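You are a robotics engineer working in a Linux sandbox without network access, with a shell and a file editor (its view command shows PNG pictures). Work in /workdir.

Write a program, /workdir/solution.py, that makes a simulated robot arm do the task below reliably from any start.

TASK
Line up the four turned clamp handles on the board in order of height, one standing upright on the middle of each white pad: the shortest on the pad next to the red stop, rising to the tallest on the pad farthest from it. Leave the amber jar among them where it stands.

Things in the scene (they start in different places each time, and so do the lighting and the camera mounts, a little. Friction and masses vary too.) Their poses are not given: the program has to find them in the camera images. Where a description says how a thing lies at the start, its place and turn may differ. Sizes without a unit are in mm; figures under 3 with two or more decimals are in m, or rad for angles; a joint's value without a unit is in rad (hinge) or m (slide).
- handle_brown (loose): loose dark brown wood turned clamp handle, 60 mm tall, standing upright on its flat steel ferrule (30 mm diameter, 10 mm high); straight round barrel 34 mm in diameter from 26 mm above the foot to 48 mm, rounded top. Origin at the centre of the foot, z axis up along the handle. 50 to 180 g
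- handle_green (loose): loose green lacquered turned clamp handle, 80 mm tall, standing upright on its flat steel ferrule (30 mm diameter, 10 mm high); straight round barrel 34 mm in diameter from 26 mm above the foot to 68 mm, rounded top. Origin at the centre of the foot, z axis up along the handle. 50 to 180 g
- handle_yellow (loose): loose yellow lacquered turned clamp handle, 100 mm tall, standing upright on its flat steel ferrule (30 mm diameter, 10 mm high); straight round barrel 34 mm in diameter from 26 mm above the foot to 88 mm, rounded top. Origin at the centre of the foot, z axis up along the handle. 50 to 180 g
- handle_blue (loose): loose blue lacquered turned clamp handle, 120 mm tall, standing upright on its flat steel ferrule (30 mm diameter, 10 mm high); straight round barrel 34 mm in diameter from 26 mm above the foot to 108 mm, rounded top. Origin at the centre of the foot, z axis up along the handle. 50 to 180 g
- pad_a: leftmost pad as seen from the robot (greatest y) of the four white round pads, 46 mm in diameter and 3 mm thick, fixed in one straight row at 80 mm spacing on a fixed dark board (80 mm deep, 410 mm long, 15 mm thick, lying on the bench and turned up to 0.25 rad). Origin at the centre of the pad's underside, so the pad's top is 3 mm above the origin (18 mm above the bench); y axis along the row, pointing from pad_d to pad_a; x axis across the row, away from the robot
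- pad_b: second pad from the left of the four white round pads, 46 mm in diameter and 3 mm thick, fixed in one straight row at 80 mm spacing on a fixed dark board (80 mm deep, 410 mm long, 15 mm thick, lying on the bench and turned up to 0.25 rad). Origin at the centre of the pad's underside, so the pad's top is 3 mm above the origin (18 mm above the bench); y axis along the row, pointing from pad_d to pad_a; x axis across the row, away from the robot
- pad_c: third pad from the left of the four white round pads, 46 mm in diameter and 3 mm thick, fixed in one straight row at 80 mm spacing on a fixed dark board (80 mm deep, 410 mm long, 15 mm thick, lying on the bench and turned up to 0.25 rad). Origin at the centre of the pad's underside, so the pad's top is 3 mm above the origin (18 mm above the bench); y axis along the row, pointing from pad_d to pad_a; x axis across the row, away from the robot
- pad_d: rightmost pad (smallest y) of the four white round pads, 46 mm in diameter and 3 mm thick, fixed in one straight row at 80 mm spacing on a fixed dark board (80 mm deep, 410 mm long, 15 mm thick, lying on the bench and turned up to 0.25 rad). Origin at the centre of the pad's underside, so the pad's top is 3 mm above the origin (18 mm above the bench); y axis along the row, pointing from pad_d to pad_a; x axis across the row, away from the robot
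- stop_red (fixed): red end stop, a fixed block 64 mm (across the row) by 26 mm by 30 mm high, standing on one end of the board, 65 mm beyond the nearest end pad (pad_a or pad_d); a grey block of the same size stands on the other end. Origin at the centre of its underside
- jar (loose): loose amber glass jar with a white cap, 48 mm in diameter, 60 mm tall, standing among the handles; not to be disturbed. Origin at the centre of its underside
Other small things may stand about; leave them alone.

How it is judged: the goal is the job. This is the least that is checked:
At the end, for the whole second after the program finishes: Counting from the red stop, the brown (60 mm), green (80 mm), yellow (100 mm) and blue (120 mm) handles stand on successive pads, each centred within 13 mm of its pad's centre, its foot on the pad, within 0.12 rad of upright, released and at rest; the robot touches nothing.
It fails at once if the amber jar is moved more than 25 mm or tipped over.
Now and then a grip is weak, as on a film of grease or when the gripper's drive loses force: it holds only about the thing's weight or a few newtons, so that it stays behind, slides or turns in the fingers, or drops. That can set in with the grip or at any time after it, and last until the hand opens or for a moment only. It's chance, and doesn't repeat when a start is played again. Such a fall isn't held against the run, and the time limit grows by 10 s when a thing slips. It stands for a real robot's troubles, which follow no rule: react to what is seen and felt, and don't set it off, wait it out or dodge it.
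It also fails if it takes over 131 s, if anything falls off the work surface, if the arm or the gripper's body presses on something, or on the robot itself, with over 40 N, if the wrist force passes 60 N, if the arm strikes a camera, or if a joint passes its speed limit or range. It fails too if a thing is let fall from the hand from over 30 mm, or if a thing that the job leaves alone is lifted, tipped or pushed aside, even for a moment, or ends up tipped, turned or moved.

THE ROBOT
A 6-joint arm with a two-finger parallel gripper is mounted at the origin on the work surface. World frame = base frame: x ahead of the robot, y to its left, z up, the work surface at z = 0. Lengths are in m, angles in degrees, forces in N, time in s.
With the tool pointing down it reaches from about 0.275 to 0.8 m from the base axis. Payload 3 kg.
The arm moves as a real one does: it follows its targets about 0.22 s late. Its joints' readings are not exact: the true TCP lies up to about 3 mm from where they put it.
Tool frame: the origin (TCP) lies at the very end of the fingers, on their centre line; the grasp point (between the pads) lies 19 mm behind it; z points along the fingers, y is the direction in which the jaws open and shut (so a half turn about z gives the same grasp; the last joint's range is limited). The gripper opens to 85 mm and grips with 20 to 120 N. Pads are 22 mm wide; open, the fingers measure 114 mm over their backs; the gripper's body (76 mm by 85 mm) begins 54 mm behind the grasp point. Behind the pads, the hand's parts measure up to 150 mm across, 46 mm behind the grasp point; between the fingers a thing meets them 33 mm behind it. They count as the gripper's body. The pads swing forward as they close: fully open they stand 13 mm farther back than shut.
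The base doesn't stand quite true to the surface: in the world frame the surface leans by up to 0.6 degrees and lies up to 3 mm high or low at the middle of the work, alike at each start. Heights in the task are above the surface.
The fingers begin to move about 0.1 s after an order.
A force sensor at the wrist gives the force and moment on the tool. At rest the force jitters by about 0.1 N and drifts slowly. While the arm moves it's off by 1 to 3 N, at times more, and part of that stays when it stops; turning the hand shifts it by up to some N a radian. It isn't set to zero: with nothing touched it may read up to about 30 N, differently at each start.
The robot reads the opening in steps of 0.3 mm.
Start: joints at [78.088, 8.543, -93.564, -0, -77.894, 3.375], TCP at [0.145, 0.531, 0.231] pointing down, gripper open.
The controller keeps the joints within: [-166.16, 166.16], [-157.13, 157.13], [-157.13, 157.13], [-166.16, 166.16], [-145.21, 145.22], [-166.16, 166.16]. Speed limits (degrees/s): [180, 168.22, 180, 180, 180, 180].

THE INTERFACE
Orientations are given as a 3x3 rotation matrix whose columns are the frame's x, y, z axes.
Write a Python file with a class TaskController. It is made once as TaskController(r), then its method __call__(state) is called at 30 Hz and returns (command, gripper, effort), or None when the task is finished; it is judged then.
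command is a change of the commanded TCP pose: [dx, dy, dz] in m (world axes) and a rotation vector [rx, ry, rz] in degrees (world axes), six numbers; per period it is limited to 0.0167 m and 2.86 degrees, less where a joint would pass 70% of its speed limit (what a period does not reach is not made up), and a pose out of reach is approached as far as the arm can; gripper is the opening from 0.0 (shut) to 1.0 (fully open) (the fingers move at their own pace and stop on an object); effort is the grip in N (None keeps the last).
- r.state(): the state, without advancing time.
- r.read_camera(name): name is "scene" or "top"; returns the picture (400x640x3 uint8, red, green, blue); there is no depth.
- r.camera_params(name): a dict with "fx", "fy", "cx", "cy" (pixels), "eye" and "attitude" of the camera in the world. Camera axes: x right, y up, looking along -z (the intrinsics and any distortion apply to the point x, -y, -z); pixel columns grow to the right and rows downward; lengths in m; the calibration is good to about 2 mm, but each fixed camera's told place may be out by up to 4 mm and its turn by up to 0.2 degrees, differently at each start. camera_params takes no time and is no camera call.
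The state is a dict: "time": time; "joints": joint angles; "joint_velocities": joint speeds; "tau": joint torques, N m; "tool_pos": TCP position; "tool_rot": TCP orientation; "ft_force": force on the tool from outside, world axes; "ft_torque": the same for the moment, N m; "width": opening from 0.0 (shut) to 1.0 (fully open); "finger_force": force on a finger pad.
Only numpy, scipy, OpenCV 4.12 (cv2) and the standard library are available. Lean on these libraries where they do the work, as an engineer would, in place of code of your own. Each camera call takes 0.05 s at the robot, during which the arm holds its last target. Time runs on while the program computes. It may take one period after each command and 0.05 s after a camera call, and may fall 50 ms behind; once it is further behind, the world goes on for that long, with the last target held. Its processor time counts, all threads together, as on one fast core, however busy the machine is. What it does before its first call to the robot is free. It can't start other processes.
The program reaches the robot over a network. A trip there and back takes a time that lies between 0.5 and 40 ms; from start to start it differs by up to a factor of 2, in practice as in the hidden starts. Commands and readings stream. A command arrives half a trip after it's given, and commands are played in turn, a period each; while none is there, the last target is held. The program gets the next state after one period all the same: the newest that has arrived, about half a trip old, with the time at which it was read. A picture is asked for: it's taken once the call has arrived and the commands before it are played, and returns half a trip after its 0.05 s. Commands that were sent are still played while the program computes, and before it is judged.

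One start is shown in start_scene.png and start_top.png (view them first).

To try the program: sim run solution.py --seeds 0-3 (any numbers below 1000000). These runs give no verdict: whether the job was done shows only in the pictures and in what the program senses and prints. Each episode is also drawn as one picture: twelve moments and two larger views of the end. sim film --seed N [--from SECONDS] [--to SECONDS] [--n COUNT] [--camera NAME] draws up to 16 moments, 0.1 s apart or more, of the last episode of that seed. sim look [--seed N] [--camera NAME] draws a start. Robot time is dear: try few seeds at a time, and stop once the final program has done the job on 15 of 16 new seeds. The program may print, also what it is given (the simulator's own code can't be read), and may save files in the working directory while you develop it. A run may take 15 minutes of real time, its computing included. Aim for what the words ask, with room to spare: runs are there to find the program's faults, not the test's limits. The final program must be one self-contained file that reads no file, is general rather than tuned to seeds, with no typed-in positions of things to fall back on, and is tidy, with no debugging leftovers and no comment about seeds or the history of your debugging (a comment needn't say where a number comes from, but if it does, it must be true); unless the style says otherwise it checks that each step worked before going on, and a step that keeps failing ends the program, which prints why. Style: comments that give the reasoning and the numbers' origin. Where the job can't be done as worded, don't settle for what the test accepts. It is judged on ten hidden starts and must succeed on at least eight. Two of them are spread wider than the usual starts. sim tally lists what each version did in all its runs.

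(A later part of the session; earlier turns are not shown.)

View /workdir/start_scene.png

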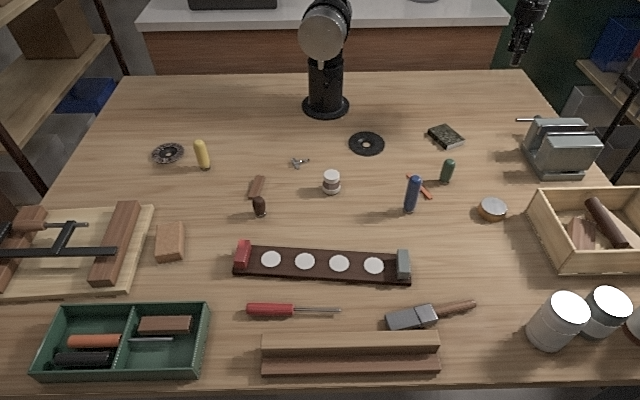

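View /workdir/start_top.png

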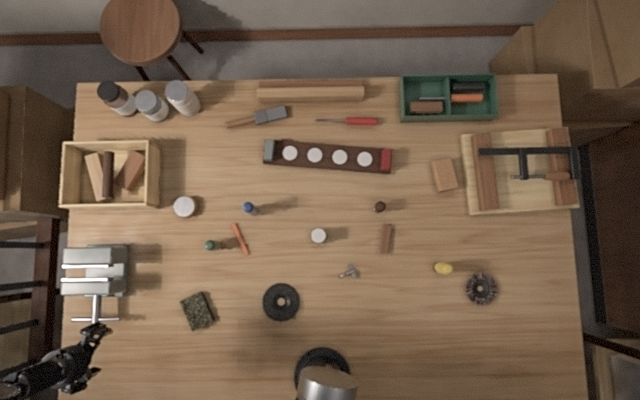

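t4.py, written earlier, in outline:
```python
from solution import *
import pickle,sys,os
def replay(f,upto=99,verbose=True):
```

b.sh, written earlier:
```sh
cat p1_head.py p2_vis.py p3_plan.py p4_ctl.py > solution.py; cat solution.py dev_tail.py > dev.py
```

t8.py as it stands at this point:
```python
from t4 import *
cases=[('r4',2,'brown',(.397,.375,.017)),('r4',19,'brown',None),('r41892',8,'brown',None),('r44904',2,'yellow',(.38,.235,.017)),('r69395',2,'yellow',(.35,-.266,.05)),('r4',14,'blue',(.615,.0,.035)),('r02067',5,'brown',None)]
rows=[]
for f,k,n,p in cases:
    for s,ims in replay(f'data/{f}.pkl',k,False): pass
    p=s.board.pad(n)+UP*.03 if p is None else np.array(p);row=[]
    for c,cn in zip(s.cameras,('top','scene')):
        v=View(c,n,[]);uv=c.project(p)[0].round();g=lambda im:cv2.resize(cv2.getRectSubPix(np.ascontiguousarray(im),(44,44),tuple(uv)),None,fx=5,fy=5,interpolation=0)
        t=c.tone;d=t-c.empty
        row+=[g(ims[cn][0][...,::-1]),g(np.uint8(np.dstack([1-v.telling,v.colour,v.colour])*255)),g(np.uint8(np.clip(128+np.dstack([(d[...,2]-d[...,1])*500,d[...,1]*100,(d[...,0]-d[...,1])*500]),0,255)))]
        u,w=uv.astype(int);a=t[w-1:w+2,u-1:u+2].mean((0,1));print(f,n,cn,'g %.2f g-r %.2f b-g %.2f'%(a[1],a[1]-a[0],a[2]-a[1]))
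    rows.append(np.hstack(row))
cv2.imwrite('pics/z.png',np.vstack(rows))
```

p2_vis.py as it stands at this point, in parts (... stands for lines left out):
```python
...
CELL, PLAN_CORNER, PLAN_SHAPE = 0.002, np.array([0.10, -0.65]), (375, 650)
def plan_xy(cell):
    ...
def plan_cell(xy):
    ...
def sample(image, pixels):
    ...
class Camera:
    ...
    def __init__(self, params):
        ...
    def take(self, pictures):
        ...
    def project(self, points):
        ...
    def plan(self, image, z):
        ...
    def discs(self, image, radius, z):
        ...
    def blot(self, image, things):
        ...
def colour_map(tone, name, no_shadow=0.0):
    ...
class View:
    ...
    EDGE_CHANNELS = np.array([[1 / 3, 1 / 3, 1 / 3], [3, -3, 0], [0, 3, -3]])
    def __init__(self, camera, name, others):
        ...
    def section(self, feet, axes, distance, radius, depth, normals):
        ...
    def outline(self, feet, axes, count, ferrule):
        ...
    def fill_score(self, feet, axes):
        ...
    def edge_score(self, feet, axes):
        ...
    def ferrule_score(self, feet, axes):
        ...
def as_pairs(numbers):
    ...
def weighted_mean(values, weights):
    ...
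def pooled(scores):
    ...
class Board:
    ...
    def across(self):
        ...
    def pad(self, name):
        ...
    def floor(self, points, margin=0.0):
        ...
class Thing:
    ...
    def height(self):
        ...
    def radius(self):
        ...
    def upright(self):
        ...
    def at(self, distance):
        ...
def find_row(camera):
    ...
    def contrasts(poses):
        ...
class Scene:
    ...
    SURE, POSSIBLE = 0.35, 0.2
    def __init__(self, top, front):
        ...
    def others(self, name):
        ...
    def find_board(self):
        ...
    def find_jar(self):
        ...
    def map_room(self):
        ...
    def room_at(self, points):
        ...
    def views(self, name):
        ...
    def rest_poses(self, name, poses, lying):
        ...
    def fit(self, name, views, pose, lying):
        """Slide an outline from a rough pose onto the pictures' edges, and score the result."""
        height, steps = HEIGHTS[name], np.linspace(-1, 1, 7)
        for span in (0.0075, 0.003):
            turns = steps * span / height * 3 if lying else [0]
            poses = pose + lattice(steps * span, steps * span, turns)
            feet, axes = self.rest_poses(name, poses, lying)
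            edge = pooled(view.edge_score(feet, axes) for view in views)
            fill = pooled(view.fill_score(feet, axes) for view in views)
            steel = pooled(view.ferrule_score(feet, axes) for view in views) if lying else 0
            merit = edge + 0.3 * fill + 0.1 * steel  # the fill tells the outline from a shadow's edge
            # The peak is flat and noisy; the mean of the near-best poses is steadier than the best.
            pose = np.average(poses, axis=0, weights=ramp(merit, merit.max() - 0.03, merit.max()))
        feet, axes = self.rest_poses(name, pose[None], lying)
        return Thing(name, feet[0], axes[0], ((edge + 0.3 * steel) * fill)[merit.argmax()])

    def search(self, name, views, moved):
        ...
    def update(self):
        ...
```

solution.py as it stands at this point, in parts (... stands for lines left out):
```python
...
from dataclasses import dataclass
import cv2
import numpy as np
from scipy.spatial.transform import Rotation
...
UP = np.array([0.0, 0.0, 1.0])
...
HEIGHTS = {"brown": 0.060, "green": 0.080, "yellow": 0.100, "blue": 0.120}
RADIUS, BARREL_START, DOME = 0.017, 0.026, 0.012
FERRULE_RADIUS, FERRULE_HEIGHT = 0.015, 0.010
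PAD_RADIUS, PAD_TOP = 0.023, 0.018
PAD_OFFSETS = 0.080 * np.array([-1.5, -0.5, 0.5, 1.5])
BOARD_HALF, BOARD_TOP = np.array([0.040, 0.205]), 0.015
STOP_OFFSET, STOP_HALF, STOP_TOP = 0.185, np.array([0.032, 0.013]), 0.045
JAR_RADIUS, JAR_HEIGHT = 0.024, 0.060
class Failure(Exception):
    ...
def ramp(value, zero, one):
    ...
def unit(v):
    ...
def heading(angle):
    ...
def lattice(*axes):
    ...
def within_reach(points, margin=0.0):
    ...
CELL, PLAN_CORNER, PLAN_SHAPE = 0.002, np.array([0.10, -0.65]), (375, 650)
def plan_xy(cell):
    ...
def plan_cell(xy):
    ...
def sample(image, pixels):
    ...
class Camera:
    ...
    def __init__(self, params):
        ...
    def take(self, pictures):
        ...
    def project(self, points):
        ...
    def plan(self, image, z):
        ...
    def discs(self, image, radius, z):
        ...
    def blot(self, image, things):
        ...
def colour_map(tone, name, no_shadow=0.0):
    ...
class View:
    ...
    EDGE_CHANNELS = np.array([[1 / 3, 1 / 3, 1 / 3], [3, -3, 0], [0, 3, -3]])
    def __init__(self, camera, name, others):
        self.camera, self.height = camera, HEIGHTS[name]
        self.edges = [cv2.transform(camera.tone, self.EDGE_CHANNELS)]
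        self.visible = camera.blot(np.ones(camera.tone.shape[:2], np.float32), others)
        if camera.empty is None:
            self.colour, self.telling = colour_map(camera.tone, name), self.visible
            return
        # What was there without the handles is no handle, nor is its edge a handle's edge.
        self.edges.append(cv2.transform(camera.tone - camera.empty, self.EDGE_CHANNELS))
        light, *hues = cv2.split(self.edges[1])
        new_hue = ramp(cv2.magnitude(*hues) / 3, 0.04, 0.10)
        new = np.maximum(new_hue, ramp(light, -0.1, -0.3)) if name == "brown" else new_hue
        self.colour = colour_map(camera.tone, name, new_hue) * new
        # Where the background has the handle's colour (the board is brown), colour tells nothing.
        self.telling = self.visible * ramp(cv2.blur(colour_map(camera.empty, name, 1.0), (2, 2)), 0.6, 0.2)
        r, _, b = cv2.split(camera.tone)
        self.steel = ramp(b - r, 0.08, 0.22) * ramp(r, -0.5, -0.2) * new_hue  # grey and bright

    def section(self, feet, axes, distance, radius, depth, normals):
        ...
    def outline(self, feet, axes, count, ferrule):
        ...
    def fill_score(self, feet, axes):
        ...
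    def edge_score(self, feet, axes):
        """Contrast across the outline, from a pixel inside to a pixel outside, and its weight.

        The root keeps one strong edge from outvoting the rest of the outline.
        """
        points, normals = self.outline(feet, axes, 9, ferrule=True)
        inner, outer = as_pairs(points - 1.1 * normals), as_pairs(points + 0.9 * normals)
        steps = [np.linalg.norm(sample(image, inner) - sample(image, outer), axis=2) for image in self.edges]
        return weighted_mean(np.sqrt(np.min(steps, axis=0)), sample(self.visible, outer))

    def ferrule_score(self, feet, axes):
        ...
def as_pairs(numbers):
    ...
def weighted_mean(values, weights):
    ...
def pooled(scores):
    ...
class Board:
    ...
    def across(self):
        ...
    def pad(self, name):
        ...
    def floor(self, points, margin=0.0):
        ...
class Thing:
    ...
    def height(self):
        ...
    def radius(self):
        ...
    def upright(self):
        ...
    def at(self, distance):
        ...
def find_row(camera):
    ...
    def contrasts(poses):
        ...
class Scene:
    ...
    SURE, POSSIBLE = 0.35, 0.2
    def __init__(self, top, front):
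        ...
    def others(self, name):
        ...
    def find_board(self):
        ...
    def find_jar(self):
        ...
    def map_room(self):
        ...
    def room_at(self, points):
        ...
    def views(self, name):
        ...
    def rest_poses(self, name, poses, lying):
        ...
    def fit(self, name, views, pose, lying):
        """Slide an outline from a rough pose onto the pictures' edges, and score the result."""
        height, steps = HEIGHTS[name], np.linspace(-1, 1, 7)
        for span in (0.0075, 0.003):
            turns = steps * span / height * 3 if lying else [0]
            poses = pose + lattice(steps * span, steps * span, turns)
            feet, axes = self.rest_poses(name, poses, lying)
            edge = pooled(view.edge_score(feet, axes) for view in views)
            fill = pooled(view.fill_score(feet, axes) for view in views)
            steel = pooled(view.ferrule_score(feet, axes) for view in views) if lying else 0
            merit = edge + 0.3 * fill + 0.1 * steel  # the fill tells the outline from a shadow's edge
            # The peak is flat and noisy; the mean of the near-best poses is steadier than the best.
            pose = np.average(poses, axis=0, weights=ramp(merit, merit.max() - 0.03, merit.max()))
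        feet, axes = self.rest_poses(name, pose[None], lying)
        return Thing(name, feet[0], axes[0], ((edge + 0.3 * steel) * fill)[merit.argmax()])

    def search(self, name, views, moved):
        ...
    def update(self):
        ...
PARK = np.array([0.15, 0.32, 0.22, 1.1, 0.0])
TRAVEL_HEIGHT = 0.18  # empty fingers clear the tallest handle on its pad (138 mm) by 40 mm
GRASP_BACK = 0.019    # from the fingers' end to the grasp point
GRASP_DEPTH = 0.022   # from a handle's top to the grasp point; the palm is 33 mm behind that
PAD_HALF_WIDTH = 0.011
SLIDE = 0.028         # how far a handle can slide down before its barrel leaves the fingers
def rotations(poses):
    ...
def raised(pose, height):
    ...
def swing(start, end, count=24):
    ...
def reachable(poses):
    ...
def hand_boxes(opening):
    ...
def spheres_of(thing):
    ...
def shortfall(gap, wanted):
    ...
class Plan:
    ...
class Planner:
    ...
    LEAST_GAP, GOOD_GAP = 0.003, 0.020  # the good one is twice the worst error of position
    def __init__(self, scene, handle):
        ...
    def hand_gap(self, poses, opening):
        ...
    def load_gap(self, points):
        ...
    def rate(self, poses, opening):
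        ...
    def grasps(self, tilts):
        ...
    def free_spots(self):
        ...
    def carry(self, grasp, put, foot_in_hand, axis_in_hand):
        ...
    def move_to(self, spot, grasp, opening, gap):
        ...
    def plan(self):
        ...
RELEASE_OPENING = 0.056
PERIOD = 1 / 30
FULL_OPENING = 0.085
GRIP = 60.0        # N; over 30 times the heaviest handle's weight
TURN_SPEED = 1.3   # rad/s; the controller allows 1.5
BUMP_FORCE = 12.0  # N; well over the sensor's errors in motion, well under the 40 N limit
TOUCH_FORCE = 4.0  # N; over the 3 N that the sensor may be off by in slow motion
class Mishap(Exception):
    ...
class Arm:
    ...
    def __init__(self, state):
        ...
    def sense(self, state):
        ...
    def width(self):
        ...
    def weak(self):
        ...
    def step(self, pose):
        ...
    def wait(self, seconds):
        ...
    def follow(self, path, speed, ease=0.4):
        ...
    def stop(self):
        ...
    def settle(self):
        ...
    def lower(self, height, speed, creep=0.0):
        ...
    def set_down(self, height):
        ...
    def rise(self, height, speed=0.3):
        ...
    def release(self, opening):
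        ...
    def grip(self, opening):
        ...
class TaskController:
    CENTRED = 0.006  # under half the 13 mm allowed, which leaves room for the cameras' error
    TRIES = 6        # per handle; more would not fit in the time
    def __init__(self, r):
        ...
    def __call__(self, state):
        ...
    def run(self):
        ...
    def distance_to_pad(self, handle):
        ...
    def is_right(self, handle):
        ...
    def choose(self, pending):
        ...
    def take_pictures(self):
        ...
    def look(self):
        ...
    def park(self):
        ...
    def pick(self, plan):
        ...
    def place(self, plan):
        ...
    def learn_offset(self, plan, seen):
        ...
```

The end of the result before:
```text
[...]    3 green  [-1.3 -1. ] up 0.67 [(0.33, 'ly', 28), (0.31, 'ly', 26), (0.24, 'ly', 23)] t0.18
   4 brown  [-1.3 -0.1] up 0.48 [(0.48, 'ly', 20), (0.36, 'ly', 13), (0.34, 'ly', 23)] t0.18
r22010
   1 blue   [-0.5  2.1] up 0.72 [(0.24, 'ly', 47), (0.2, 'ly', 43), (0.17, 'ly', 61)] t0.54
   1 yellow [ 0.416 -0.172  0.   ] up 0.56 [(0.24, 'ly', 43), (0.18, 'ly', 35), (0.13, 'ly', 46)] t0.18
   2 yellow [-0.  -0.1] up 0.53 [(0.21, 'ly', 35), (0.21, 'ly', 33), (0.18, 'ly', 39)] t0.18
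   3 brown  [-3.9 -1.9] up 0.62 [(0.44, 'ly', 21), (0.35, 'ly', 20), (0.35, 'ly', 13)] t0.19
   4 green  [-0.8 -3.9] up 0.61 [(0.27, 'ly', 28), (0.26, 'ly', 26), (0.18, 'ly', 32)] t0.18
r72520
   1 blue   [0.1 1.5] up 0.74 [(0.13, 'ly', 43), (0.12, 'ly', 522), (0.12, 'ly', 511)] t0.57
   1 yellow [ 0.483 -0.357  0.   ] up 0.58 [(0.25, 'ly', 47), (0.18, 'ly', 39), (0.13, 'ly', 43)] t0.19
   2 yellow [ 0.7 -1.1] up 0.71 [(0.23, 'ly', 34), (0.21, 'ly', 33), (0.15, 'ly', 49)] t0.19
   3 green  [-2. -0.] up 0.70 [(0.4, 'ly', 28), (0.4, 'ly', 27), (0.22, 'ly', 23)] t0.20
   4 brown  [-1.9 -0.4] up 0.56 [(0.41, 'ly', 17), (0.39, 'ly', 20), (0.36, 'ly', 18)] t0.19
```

```bash
cd /workdir; cat > t8.py <<'E'
from t4 import *
cases=[('r4',2,'blue'),('r4',14,'blue'),('r41892',2,'blue'),('r44904',2,'yellow'),('r4',2,'brown')]
rows=[]
for f,k,n in cases:
    for s,ims in replay(f'data/{f}.pkl',k,False): pass
    h=s.handles[n];p=h.at(h.height/2);row=[]
    for c,cn in zip(s.cameras,('top','scene')):
        v=View(c,n,[]);uv=c.project(p)[0].round();g=lambda im:cv2.resize(cv2.getRectSubPix(np.ascontiguousarray(im),(60,60),tuple(uv)),None,fx=5,fy=5,interpolation=0)
        row+=[g(ims[cn][0][...,::-1]),g(np.uint8(np.dstack([v.steel,v.colour,v.colour*0])*255))]
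        t=sample(c.tone,c.project(h.at(np.array([-.005,0,.005,.01,.015,.03,h.height-.005,h.height,h.height+.005]))+UP*.012)[0][None])[0]
        print(f,n,cn,'r',t[:,0].round(2),'b-r',(t[:,2]-t[:,0]).round(2))
    rows.append(np.hstack(row+[draw(s,ims,[n],R=60)]))
cv2.imwrite('pics/z.png',np.vstack(rows))
E
python3 t8.py
```

View /workdir/pics/z.png

```text
r4 blue top r [-0.67 -0.28 -0.18 -0.45 -0.77 -0.79 -0.27 -0.16 -0.08] b-r [0.03 0.27 0.39 0.53 0.74 0.9  0.4  0.19 0.06]
r4 blue scene r [-0.16 -0.32 -0.13 -0.39 -0.57 -0.67 -0.33 -0.12 -0.01] b-r [0.03 0.1  0.27 0.39 0.52 0.66 0.4  0.2  0.07]
r4 blue top r [ 0.02 -0.04 -0.21 -0.41 -0.58 -0.72 -1.04 -1.18 -1.05] b-r [0.37 0.4  0.46 0.61 0.77 0.93 0.75 0.47 0.19]
r4 blue scene r [-0.68  0.03 -0.01 -0.42 -0.45 -0.45 -0.7  -0.42 -0.37] b-r [0.02 0.24 0.31 0.46 0.58 0.61 0.39 0.15 0.02]
r41892 blue top r [ 0.04  0.01 -0.03 -0.3  -0.51 -0.59 -0.7  -0.48 -0.24] b-r [0.07 0.17 0.28 0.38 0.49 0.62 0.39 0.19 0.08]
r41892 blue scene r [ 0.06  0.06  0.07 -0.22 -0.5  -0.63 -0.88 -0.2  -0.04] b-r [0.06 0.16 0.27 0.36 0.46 0.56 0.25 0.13 0.05]
r44904 yellow top r [-0.2  -0.16 -0.02 -0.09 -0.02  0.07  0.02 -0.05 -0.04] b-r [ 0.09  0.19  0.23  0.09 -0.06 -0.15 -0.11 -0.09 -0.03]
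r44904 yellow scene r [-0.39 -0.41 -0.28 -0.32 -0.22  0.02  0.03  0.   -0.04] b-r [ 0.03  0.05  0.1   0.05 -0.   -0.1  -0.09 -0.07 -0.07]
r4 brown top r [-0.59 -0.16 -0.22 -0.6  -0.69 -0.57 -0.27 -0.03 -0.03] b-r [ 0.07  0.28  0.29  0.16  0.05  0.03 -0.01  0.04  0.  ]
r4 brown scene r [-0.61 -0.7  -0.1   0.11 -0.28 -0.45 -0.53 -0.3  -0.01] b-r [-0.03 -0.    0.19  0.25  0.18  0.06 -0.09 -0.05  0.03]
```

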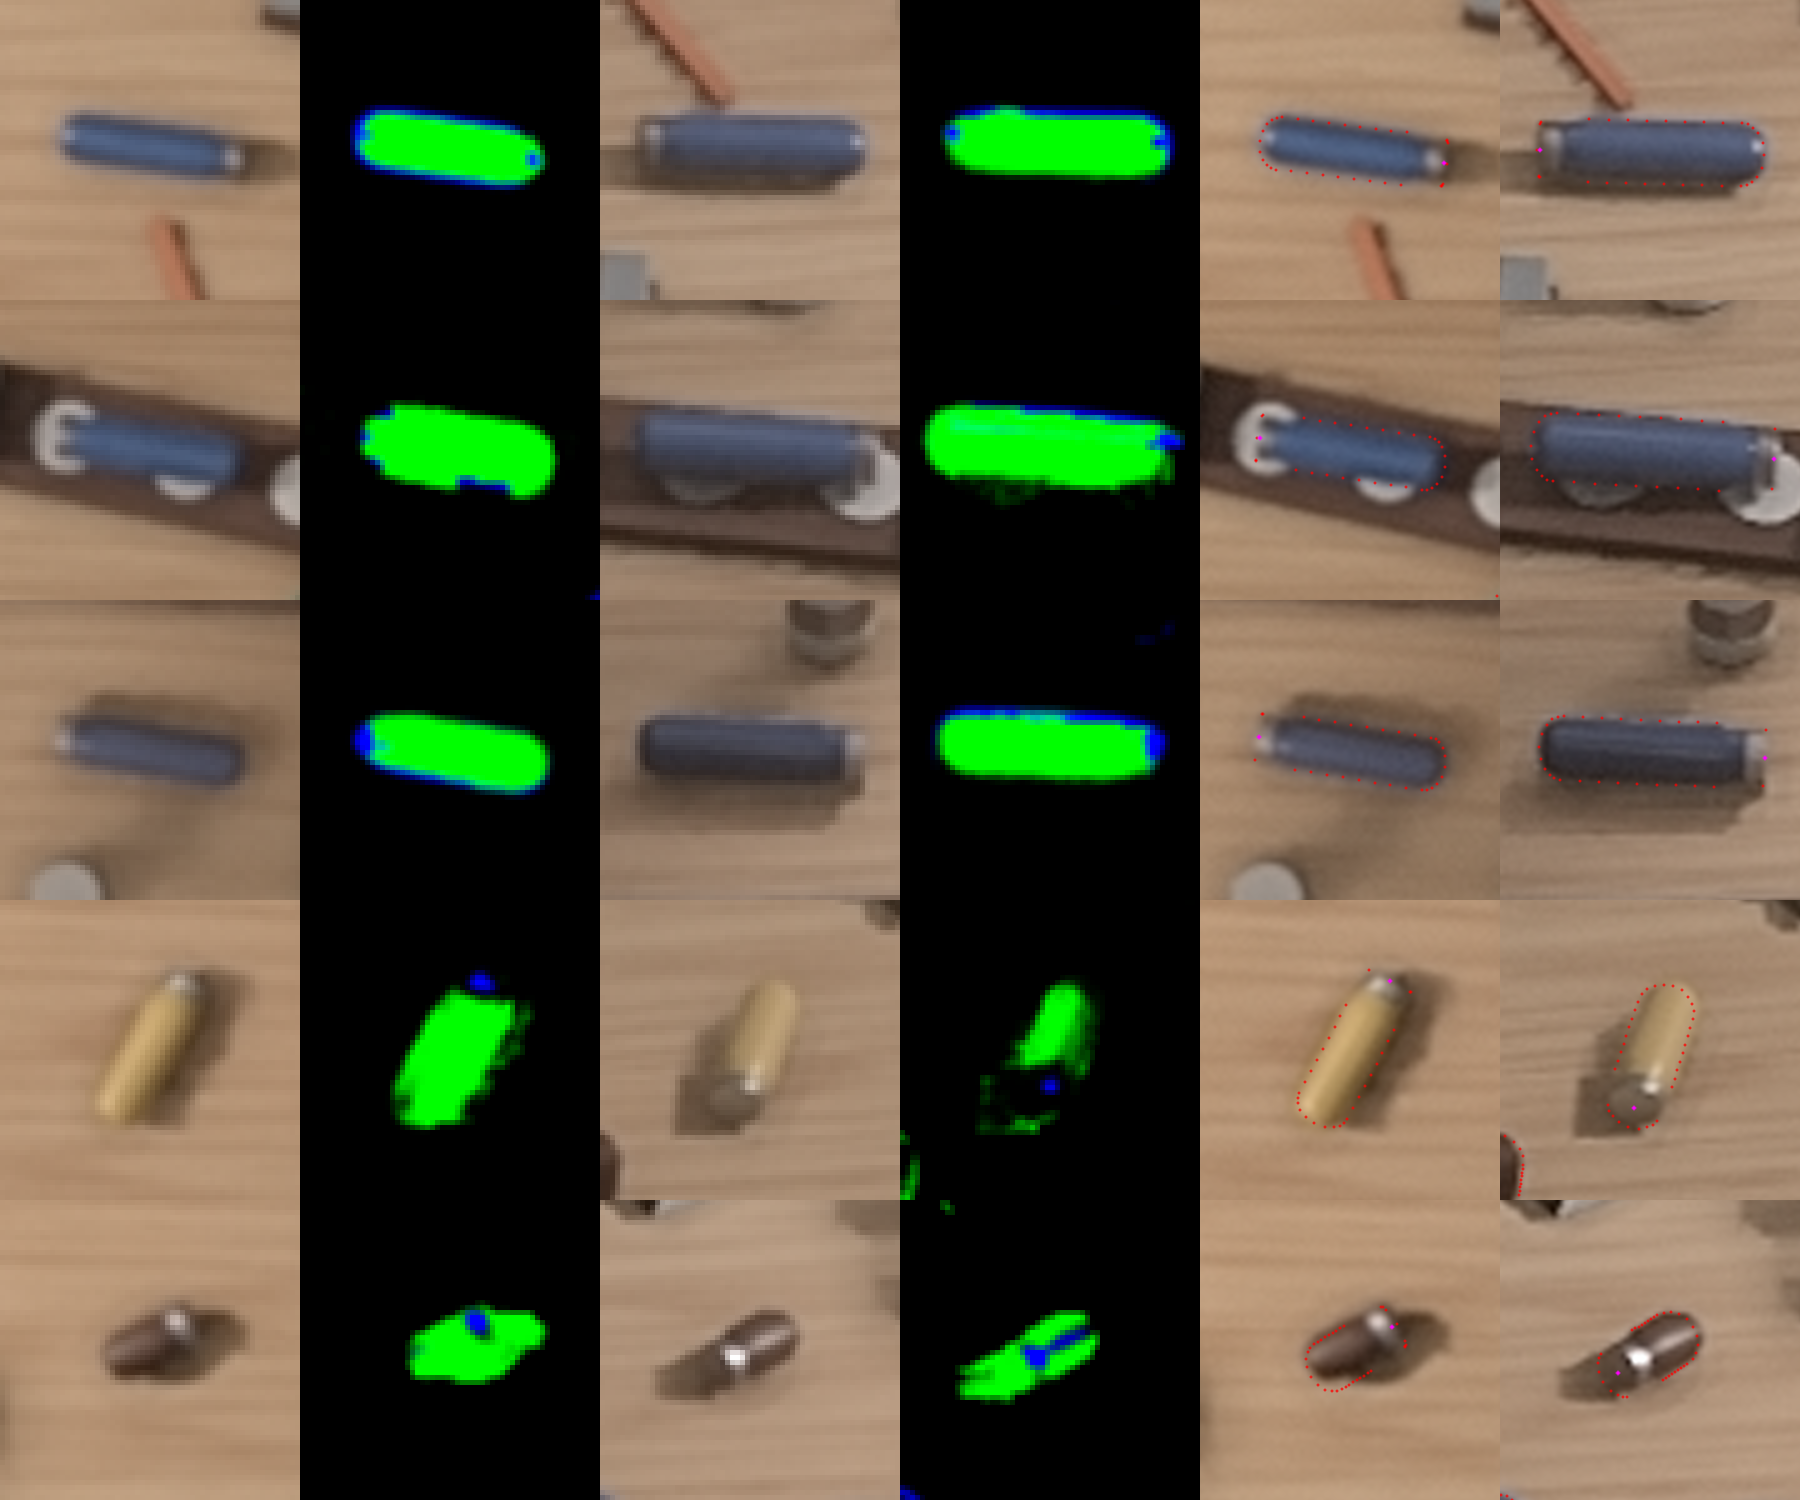

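```bash
cd /workdir; python3 - <<'E'
s=open('p2_vis.py').read()
s=s.replace("""        return Thing(name, feet[0], axes[0], ((edge + 0.3 * steel) * fill)[merit.argmax()])
""","""        score = ((edge + 0.3 * steel) * fill)[merit.argmax()]
        return Thing(name, feet[0], axes[0], score)
""")
open('p2_vis.py','w').write(s)
E
sh b.sh; cp dev.py dev_a.py
cat > mc.py <<'E'
from t4 import *
import time,collections
rng=np.random.default_rng(0);res=collections.Counter();T=[];bad=[]
for f in ['r61351','r41892','r44904','r69395','r02067','r22010']:
    s,_=next(replay(f'data/{f}.pkl',1,False));h0=dict(s.handles);order=list(h0)
    for k in range(25):
        i=rng.integers(4);n=order[i]
        s.handles={m:(Thing(m,s.board.pad(m),UP) if j<i else h0[m]) for j,m in enumerate(order)}
        while True:
            u=rng.random();mid=(h0[n].foot*(1-u)+s.board.pad(n)*u+rng.normal(0,.05,3))*[1,1,0];a=heading(rng.uniform(0,6.28));mid[2]=s.board.floor(mid)+RADIUS
            h=Thing(n,mid-a*HEIGHTS[n]/2,a);P=Planner(s,h);pts=h.at(np.linspace(.01,h.height-.015,5))
            if P.load_gap(pts)>-.002 and (mid[2]>.02 or (s.board.floor(pts,.016).max()==0 and s.room_at(pts).min()>.012)): break
        s.handles[n]=h;t0=time.process_time();pl=P.plan();T.append(time.process_time()-t0)
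        kind='none' if pl is None else 'pad' if pl.result.foot[2]>.017 and pl.result.upright else 'bench' if pl.result.upright else 'relay'
        res[kind,'onboard' if mid[2]>.02 else 'near' if s.board.floor(pts,.045).max()>0 else 'free']+=1
        if pl is None: bad.append((n,mid.round(2),round(np.degrees(np.arctan2(a[1],a[0]))),'gap %.0f'%(1e3*P.load_gap(pts))))
print(sorted(res.items()),np.mean(T),np.max(T))
for b in bad[:45]: print(*b)
E
(sim run dev_a.py --seeds 8-15 > run_a.txt 2>&1 &) ; python3 mc.py; while pgrep -f "sim run" >/dev/null && ! grep -q "^8 run" run_a.txt; do sleep 5; done; grep -v "^      t" run_a.txt
```

```text
[(('none', 'free'), 20), (('none', 'near'), 21), (('none', 'onboard'), 29), (('pad', 'free'), 48), (('pad', 'near'), 4), (('pad', 'onboard'), 28)] 0.024867378446666654 0.1406091749999998
green [ 0.47 -0.05  0.02] 112 gap 17
brown [0.4  0.09 0.02] -73 gap 52
green [0.5  0.06 0.02] -77 gap -0
green [ 0.43 -0.13  0.02] 41 gap 58
green [ 0.46 -0.05  0.02] 149 gap 4
yellow [0.59 0.08 0.04] -146 gap 9
brown [0.61 0.25 0.04] 15 gap 31
brown [0.53 0.3  0.02] 51 gap 33
blue [0.57 0.12 0.04] -158 gap 46
green [ 0.49 -0.01  0.02] 70 gap 25
green [ 0.48 -0.07  0.02] 71 gap 48
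brown [0.62 0.27 0.04] -67 gap 13
green [0.5  0.09 0.02] 131 gap 16
brown [0.53 0.17 0.02] 9 gap 35
green [0.57 0.15 0.04] -159 gap 18
brown [0.41 0.08 0.02] -102 gap 42
brown [0.59 0.09 0.02] 127 gap 15
yellow [ 0.56 -0.32  0.02] 2 gap 20
brown [ 0.75 -0.02  0.02] -6 gap 49
green [ 0.57 -0.16  0.02] -110 gap 30
green [ 0.43 -0.03  0.02] -10 gap 1
yellow [ 0.65 -0.11  0.04] -76 gap 28
brown [0.59 0.2  0.02] -159 gap 80
green [ 0.46 -0.13  0.02] 156 gap 100
yellow [ 0.55 -0.24  0.02] 53 gap 32
yellow [ 0.59 -0.39  0.02] -38 gap 72
brown [ 0.55 -0.09  0.04] 67 gap 22
brown [ 0.68 -0.15  0.02] 171 gap 46
green [0.58 0.   0.04] 180 gap 9
brown [ 0.56 -0.06  0.04] -76 gap 3
brown [0.53 0.05 0.02] -5 gap 20
brown [ 0.56 -0.07  0.04] -146 gap -2
brown [0.51 0.05 0.02] 155 gap 19
brown [0.52 0.04 0.02] 76 gap 4
brown [ 0.66 -0.12  0.02] -82 gap 46
green [ 0.56 -0.04  0.04] -12 gap 6
brown [ 0.59 -0.12  0.04] 5 gap 17
brown [0.43 0.04 0.02] -179 gap 24
yellow [ 0.57 -0.14  0.04] -120 gap 53
brown [ 0.56 -0.22  0.04] -147 gap 7
green [0.55 0.12 0.02] -176 gap 15
green [ 0.53 -0.08  0.02] 85 gap 34
brown [ 0.59 -0.18  0.04] 43 gap 5
brown [ 0.54 -0.2   0.04] 27 gap 30
brown [ 0.54 -0.2   0.04] -14 gap 35
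```

```bash
cd /workdir; for i in $(seq 170); do grep -q "^8 run" run_a.txt && break; sleep 5; done; grep -v "^      t" run_a.txt | grep -v drawn
```

```text
seed 8: ran (55.91 s, 1.0 s of it while the program computed)
  peaks (forces smoothed over 0.04 s; joint_speed as a share of its limit): {'wrist_N': 21.84, 'joint_speed': 0.64}
  printed:
    16 s: the blue handle is standing 3.6 mm from its pad's centre
    30 s: the yellow handle is standing 1.8 mm from its pad's centre
    42 s: the green handle is standing 0.1 mm from its pad's centre
    54 s: the brown handle is standing 1.7 mm from its pad's centre
    done: the four handles stand on their pads in order
    data/r81892.pkl
seed 9: ran (56.38 s, 1.05 s of it while the program computed)
  peaks (forces smoothed over 0.04 s; joint_speed as a share of its limit): {'wrist_N': 19.52, 'joint_speed': 0.46}
  printed:
    16 s: the blue handle is standing 3.0 mm from its pad's centre
    29 s: the yellow handle is standing 1.5 mm from its pad's centre
    42 s: the green handle is standing 1.4 mm from its pad's centre
    55 s: the brown handle is standing 2.2 mm from its pad's centre
    done: the four handles stand on their pads in order
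    data/r53269.pkl
seed 10: ran (57.18 s, 0.48 s of it while the program computed)
  peaks (forces smoothed over 0.04 s; joint_speed as a share of its limit): {'wrist_N': 20.34, 'joint_speed': 0.4}
  printed:
    15 s: the blue handle is standing 0.8 mm from its pad's centre
    29 s: the yellow handle is standing 1.1 mm from its pad's centre
    42 s: the green handle is standing 1.5 mm from its pad's centre
    56 s: the brown handle is standing 0.6 mm from its pad's centre
    done: the four handles stand on their pads in order
    data/r29047.pkl
seed 11: ran (66.47 s, 1.18 s of it while the program computed)
  peaks (forces smoothed over 0.04 s; joint_speed as a share of its limit): {'wrist_N': 22.18, 'joint_speed': 0.44}
  printed:
    15 s: the blue handle is standing 2.4 mm from its pad's centre
    28 s: the yellow handle is standing 4.0 mm from its pad's centre
    41 s: the green handle is standing 2.7 mm from its pad's centre
    53 s: the brown handle is standing 2.9 mm from its pad's centre
    65 s: the yellow handle is standing 2.9 mm from its pad's centre
    done: the four handles stand on their pads in order
    data/r43016.pkl
seed 12: ran (59.03 s, 0.78 s of it while the program computed)
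  peaks (forces smoothed over 0.04 s; joint_speed as a share of its limit): {'wrist_N': 20.61, 'joint_speed': 0.39}
  printed:
    13 s: the yellow handle is standing 2.2 mm from its pad's centre
    29 s: the blue handle is standing 2.5 mm from its pad's centre
    42 s: the green handle is standing 0.8 mm from its pad's centre
    57 s: the brown handle is standing 2.0 mm from its pad's centre
    done: the four handles stand on their pads in order
    data/r68295.pkl
seed 13: ran (59.43 s, 0.65 s of it while the program computed)
  peaks (forces smoothed over 0.04 s; joint_speed as a share of its limit): {'wrist_N': 21.1, 'joint_speed': 0.44}
  printed:
    the grip is weak: taking it anew
    17 s: the blue handle is standing 0.5 mm from its pad's centre
    30 s: the yellow handle is standing 2.2 mm from its pad's centre
    44 s: the green handle is standing 0.7 mm from its pad's centre
    58 s: the brown handle is standing 1.0 mm from its pad's centre
    done: the four handles stand on their pads in order
    data/r05481.pkl
seed 14: ran (58.28 s, 0.97 s of it while the program computed)
  peaks (forces smoothed over 0.04 s; joint_speed as a share of its limit): {'wrist_N': 18.25, 'joint_speed': 0.57}
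  printed:
    16 s: the blue handle is standing 2.8 mm from its pad's centre
    30 s: the yellow handle is standing 2.4 mm from its pad's centre
    43 s: the green handle is standing 2.7 mm from its pad's centre
    57 s: the brown handle is standing 1.8 mm from its pad's centre
    done: the four handles stand on their pads in order
    data/r76485.pkl
seed 15: ran (57.17 s, 1.0 s of it while the program computed)
  peaks (forces smoothed over 0.04 s; joint_speed as a share of its limit): {'wrist_N': 20.47, 'joint_speed': 0.38}
  printed:
    15 s: the blue handle is standing 1.4 mm from its pad's centre
    27 s: the yellow handle is standing 0.2 mm from its pad's centre
    40 s: the green handle is standing 1.4 mm from its pad's centre
    56 s: the brown handle is standing 1.4 mm from its pad's centre
    done: the four handles stand on their pads in order
    data/r25487.pkl
8 run
```

```bash
cd /workdir; cat > t10.py <<'E'
import pickle,sys,numpy as np
for f in sys.argv[1:]:
    log,pics,par=pickle.load(open(f'data/{f}.pkl','rb'));H=np.array([l[2] for l in log]).astype(int);out=[]
    for a,b in zip(np.where(np.diff(H)==1)[0]+1,np.where(np.diff(H)==-1)[0]):
        L=[l[0] for l in log[a:b+1]];ff=np.array([s['finger_force'] for s in L]);w=ff<45;t=np.array([s['time'] for s in L])
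        out.append('[%.0f dz%.1f F%.0f w%.1f%s]'%(t[0],1e3*(L[-1]['tool_pos'][2]-L[0]['tool_pos'][2]),L[-1]['ft_force'][2]-L[-25]['ft_force'][2],L[-1]['width']*85,' WEAK %.0fN %.1f-%.1f of %.1f'%(ff.min(),t[w][0]-t[0],t[w][-1]-t[0],t[-1]-t[0]) if w.any() else ''))
    print(f,*out)
E
python3 t10.py r81892 r53269 r29047 r43016 r68295 r05481 r76485 r25487 r22010 r72520 r69395 r02067 r4 r61351 r41892 r44904; OLD=1 python3 t4.py data/r43016.pkl | cut -c1-220
```

```text
r81892 [7 dz18.7 F14 w32.1] [22 dz18.8 F16 w32.1] [34 dz16.6 F17 w32.4] [47 dz18.4 F17 w32.1]
r53269 [7 dz17.9 F10 w32.1] [21 dz17.9 F12 w32.1] [33 dz15.5 F13 w32.4] [47 dz20.7 F18 w32.1 WEAK 5N 0.3-0.4 of 4.5]
r29047 [7 dz19.1 F12 w32.1] [21 dz19.1 F14 w32.1] [34 dz17.7 F15 w32.4] [46 dz15.7 F17 w32.1]
r43016 [7 dz18.6 F14 w32.4] [20 dz16.9 F16 w32.1] [32 dz15.7 F17 w32.4] [46 dz18.1 F16 w32.1] [58 dz-0.0 F16 w32.1]
r68295 [6 dz19.2 F13 w32.1 WEAK 5N 0.1-0.4 of 4.3] [19 dz19.5 F9 w32.1] [34 dz18.5 F15 w32.1] [47 dz10.8 F1 w33.1 WEAK 8N 1.2-7.7 of 7.7]
r05481 [8 dz18.9 F10 w32.1] [21 dz15.7 F8 w32.4] [36 dz18.0 F12 w32.1] [49 dz16.2 F13 w32.1]
r76485 [6 dz14.7 F10 w32.4] [21 dz16.5 F11 w32.4] [35 dz17.8 F15 w32.1] [48 dz18.5 F16 w32.1]
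r25487 [6 dz15.8 F12 w32.4] [20 dz17.6 F11 w32.1] [32 dz16.7 F13 w32.4] [45 dz19.3 F14 w32.1]
r22010 [7 dz16.6 F4 w33.1 WEAK 31N 1.3-5.8 of 5.8] [20 dz17.7 F28 w32.1] [32 dz15.5 F32 w32.1] [47 dz14.9 F33 w32.4]
r72520 [8 dz19.0 F35 w32.1] [21 dz19.2 F35 w32.1] [33 dz15.9 F36 w32.4 WEAK 32N 0.0-6.4 of 6.6] [47 dz13.0 F34 w32.4 WEAK 10N 1.5-8.2 of 8.4]
r69395 [7 dz17.1 F27 w32.1] [20 dz18.0 F29 w32.1] [33 dz-0.1 F30 w32.1] [45 dz17.3 F34 w32.1] [58 dz14.9 F33 w32.4]
r02067 [6 dz15.8 F27 w32.4] [20 dz17.0 F27 w32.1] [35 dz16.9 F28 w32.1] [49 dz17.5 F27 w32.1]
r4 [7 dz8.5 F0 w32.4] [15 dz-4.5 F0 w32.4] [37 dz78.9 F11 w31.5 WEAK 13N 1.1-1.2 of 5.4] [52 dz70.2 F21 w32.1] [66 dz35.9 F14 w33.4] [83 dz18.9 F14 w32.4] [97 dz17.7 F15 w32.4]
r61351 [7 dz8.6 F-0 w32.1] [19 dz43.2 F7 w31.8] [32 dz12.8 F3 w33.1 WEAK 25N 1.6-6.2 of 6.2] [46 dz18.6 F13 w32.4] [60 dz19.2 F14 w32.4]
r41892 [6 dz7.9 F-0 w32.4] [15 dz-4.7 F1 w32.1] [30 dz86.9 F6 w31.8] [44 dz41.7 F17 w31.8] [60 dz18.8 F13 w32.1] [73 dz17.8 F14 w32.4] [87 dz0.1 F14 w32.1]
r44904 [6 dz0.1 F-0 w32.4] [21 dz66.5 F26 w32.1] [35 dz18.9 F12 w32.4] [50 dz21.5 F23 w32.1 WEAK 6N 0.1-0.4 of 4.3] [62 dz16.6 F16 w32.1]
1.3 [] [('bl', [0.393, -0.399, 0.0], 'up', 0.69), ('ye', [0.434, 0.067, 0.0], 'up', 0.62), ('gr', [0.297, 0.299, 0.0], 'up', 0.65), ('br', [0.432, -0.063, 0.0], 'up', 0.67)]
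15.2 [] [('bl', [1.5, 1.8], 'up', 0.71), ('ye', [0.434, 0.067, 0.0], 'up', 0.62), ('gr', [0.297, 0.299, 0.0], 'up', 0.64), ('br', [0.432, -0.063, 0.0], 'up', 0.76)]
27.7 [] [('bl', [1.4, 1.9], 'up', 0.72), ('ye', [-4.1, 0.3], 'up', 0.59), ('gr', [0.297, 0.299, 0.0], 'up', 0.62), ('br', [0.432, -0.063, 0.0], 'up', 0.81)]
40.6 [] [('bl', [1.5, 1.9], 'up', 0.72), ('ye', [-5.4, 0.2], 'up', 0.6), ('gr', [-2.7, -0.1], 'up', 0.66), ('br', [0.432, -0.063, 0.0], 'up', 0.79)]
53.4 [] [('bl', [1.5, 2.0], 'up', 0.72), ('ye', [-6.2, -0.0], 'up', 0.57), ('gr', [-2.7, 0.5], 'up', 0.64), ('br', [-2.2, 2.0], 'up', 0.68)]
64.8 [] [('bl', [2.0, 2.1], 'up', 0.7), ('ye', [2.4, 1.5], 'up', 0.6), ('gr', [-2.7, 0.4], 'up', 0.66), ('br', [-2.3, 2.0], 'up', 0.69)]
```

```bash
cd /workdir; cat > t11.py <<'E'
import solution as S, pickle, numpy as np, cv2, sys
from solution import *
from multiprocessing import Pool
files='r81892 r53269 r29047 r43016 r68295 r05481 r76485 r25487 r22010 r72520 r69395 r02067'.split()
src=open('solution.py').read()
V={'base':[],
 'lin':[("cv2.transform(camera.tone, self.EDGE_CHANNELS)","cv2.transform(cv2.exp(camera.tone), self.EDGE_CHANNELS)"),("        self.steel =","        self.edges[1]=cv2.transform(cv2.exp(camera.tone)-cv2.exp(camera.empty), self.EDGE_CHANNELS)\n        self.steel =")],
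 'in':[("points - 1.1 * normals), as_pairs(points + 0.9","points - 1.4 * normals), as_pairs(points + 0.6")],
 'nofill':[("edge + 0.3 * fill","edge + 0.1 * fill")],
 'nosqrt':[("np.sqrt(np.min(steps, axis=0))","np.min(steps, axis=0).clip(0,1.)")]}
V['lin+in']=V['lin']+V['in'];V['lin+nofill']=V['lin']+V['nofill'];V['lin+in+nofill']=V['lin+in']+V['nofill']
def run(k):
    s_=src
    for a,b in V[k]: assert a in s_,a; s_=s_.replace(a,b)
    G={'__name__':'solution'};exec(s_,G);E={n:[] for n in HEIGHTS};SP={n:[] for n in HEIGHTS};D={n:[] for n in HEIGHTS}
    for f in files:
        log,pics,par=pickle.load(open(f'data/{f}.pkl','rb'));cams={n:G['Camera'](par[n]) for n in('top','scene')};s=None;tr={n:[] for n in HEIGHTS}
        for t,ims,exp in pics[:5]:
            for n,c in cams.items(): c.take(ims[n])
            if s is None: s=G['Scene'](*cams.values());continue
            on=[n for n,(p,a) in exp.items() if np.linalg.norm(p-s.board.pad(n))<.02]
            for n in on: s.handles[n]=G['Thing'](n,s.board.pad(n),UP)
            for n in on:
                vs=s.views(n);e=lambda v:(s.fit(n,v,s.board.pad(n)*[1,1,0],False).foot-s.board.pad(n))[:2]*1e3
                tr[n].append(e(vs));D[n].append(e(vs[:1])-e(vs[1:]))
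        for n in tr:
            if tr[n] and not (f=='r69395' and n=='yellow'): E[n].append(tr[n][-1]);SP[n].append(np.ptp(tr[n],axis=0).max())
    return k+'\n'+'\n'.join('  %-7s mean %s rms %s max %.1f drift %.1f  top-scene mean %s sd %s'%(n,np.mean(E[n],0).round(1),np.sqrt(np.mean(np.square(E[n]),0)).round(1),np.abs(E[n]).max(),max(SP[n]),np.mean(D[n],0).round(1),np.std(D[n],0).round(1)) for n in E)
print('\n'.join(Pool(4).map(run,V)))
E
python3 t11.py
```

```text
base
  brown   mean [-1.5  0.3] rms [1.8 1.2] max 3.8 drift 0.2  top-scene mean [ 0.1 -0.9] sd [1.9 3. ]
  green   mean [-1.2 -0.4] rms [1.6 1.2] max 3.9 drift 0.7  top-scene mean [ 1. -0.] sd [0.9 1.2]
  yellow  mean [-0.1 -0.4] rms [1.9 0.9] max 5.2 drift 1.3  top-scene mean [2.3 0.1] sd [3.  2.1]
  blue    mean [1.2 0.1] rms [1.7 1.4] max 3.1 drift 0.6  top-scene mean [1.2 0.9] sd [1.  2.2]
lin
  brown   mean [-1.8 -0. ] rms [2.2 1.2] max 3.9 drift 0.3  top-scene mean [-1.8 -0.7] sd [2.7 2.5]
  green   mean [-1.7 -0.4] rms [1.8 1.3] max 4.1 drift 0.7  top-scene mean [-1.1 -0.6] sd [1.1 1.6]
  yellow  mean [-0.3 -0.6] rms [1.7 1. ] max 3.7 drift 0.5  top-scene mean [-0.3 -0.5] sd [1.3 1.3]
  blue    mean [ 1.  -0.1] rms [1.5 1.4] max 2.9 drift 0.5  top-scene mean [0.2 0.5] sd [1.1 1.4]
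in
  brown   mean [-1.9 -0.1] rms [2.1 1.2] max 4.1 drift 0.2  top-scene mean [ 1.  -0.5] sd [1.6 1.9]
  green   mean [-1.3 -0.7] rms [1.6 1.3] max 4.1 drift 0.3  top-scene mean [-0.4 -0.5] sd [1.4 0.9]
  yellow  mean [ 0.2 -0.5] rms [2.4 0.8] max 6.2 drift 1.8  top-scene mean [ 0.7 -0.2] sd [2.4 1.6]
  blue    mean [ 1.4 -0.2] rms [1.9 1.4] max 3.8 drift 0.6  top-scene mean [0.4 1.1] sd [1.3 2.2]
nofill
  brown   mean [-1.6  0.3] rms [1.8 1.1] max 3.7 drift 0.2  top-scene mean [ 1.  -0.1] sd [1.5 2.4]
  green   mean [-1.2 -0.5] rms [1.5 1.3] max 4.1 drift 0.8  top-scene mean [1.2 0.3] sd [0.8 1.2]
  yellow  mean [-0.3 -0.2] rms [1.9 0.9] max 5.4 drift 1.3  top-scene mean [2.7 0.5] sd [3.3 2.1]
  blue    mean [ 1.1 -0. ] rms [1.6 1.4] max 3.3 drift 0.5  top-scene mean [1.2 1. ] sd [1.1 2.4]
nosqrt
  brown   mean [-1.3  0.3] rms [1.6 1.2] max 3.6 drift 0.2  top-scene mean [ 0.2 -0.9] sd [1.8 2.8]
  green   mean [-1.2 -0.3] rms [1.6 1.3] max 3.8 drift 0.8  top-scene mean [1.1 0.3] sd [0.8 1.1]
  yellow  mean [-0.2 -0.3] rms [1.7 1. ] max 4.1 drift 1.0  top-scene mean [2.4 0.1] sd [2.9 2.1]
  blue    mean [1.1 0.1] rms [1.7 1.4] max 2.9 drift 0.6  top-scene mean [1.  1.3] sd [0.9 2. ]
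lin+in
  brown   mean [-2.  -0.4] rms [2.2 1.2] max 4.2 drift 0.1  top-scene mean [-0.2 -0.1] sd [1.2 1.8]
  green   mean [-1.8 -0.7] rms [1.9 1.3] max 3.9 drift 0.3  top-scene mean [-1.5 -0.3] sd [1.2 0.7]
  yellow  mean [ 0.1 -0.8] rms [1.8 1.1] max 3.7 drift 0.9  top-scene mean [-1.  -0.1] sd [1.5 1.1]
  blue    mean [ 1.4 -0.2] rms [1.9 1.3] max 3.2 drift 0.6  top-scene mean [-1.   0.8] sd [1.1 1.7]
lin+nofill
  brown   mean [-1.7  0. ] rms [1.9 1.1] max 3.7 drift 0.2  top-scene mean [-1.3  0.1] sd [3.  2.2]
  green   mean [-1.7 -0.6] rms [1.9 1.4] max 4.3 drift 0.7  top-scene mean [-1.4 -0.5] sd [1.5 2. ]
  yellow  mean [-0.5 -0.4] rms [1.6 0.9] max 3.6 drift 0.2  top-scene mean [-0.2  0. ] sd [1. 1.]
  blue    mean [ 0.9 -0.2] rms [1.5 1.4] max 2.6 drift 0.3  top-scene mean [0.3 0.7] sd [1.1 1.3]
lin+in+nofill
  brown   mean [-2.2 -0.4] rms [2.3 1.1] max 4.0 drift 0.2  top-scene mean [-0.2  0.4] sd [0.9 2. ]
  green   mean [-1.9 -0.8] rms [2.  1.4] max 4.3 drift 0.3  top-scene mean [-1.5 -0. ] sd [1.1 0.7]
  yellow  mean [-0.2 -0.6] rms [1.6 1. ] max 3.7 drift 0.7  top-scene mean [-1.1  0.4] sd [1.3 0.9]
  blue    mean [ 1.3 -0.4] rms [1.8 1.4] max 3.3 drift 0.5  top-scene mean [-0.9  1.1] sd [1.2 1.8]
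```

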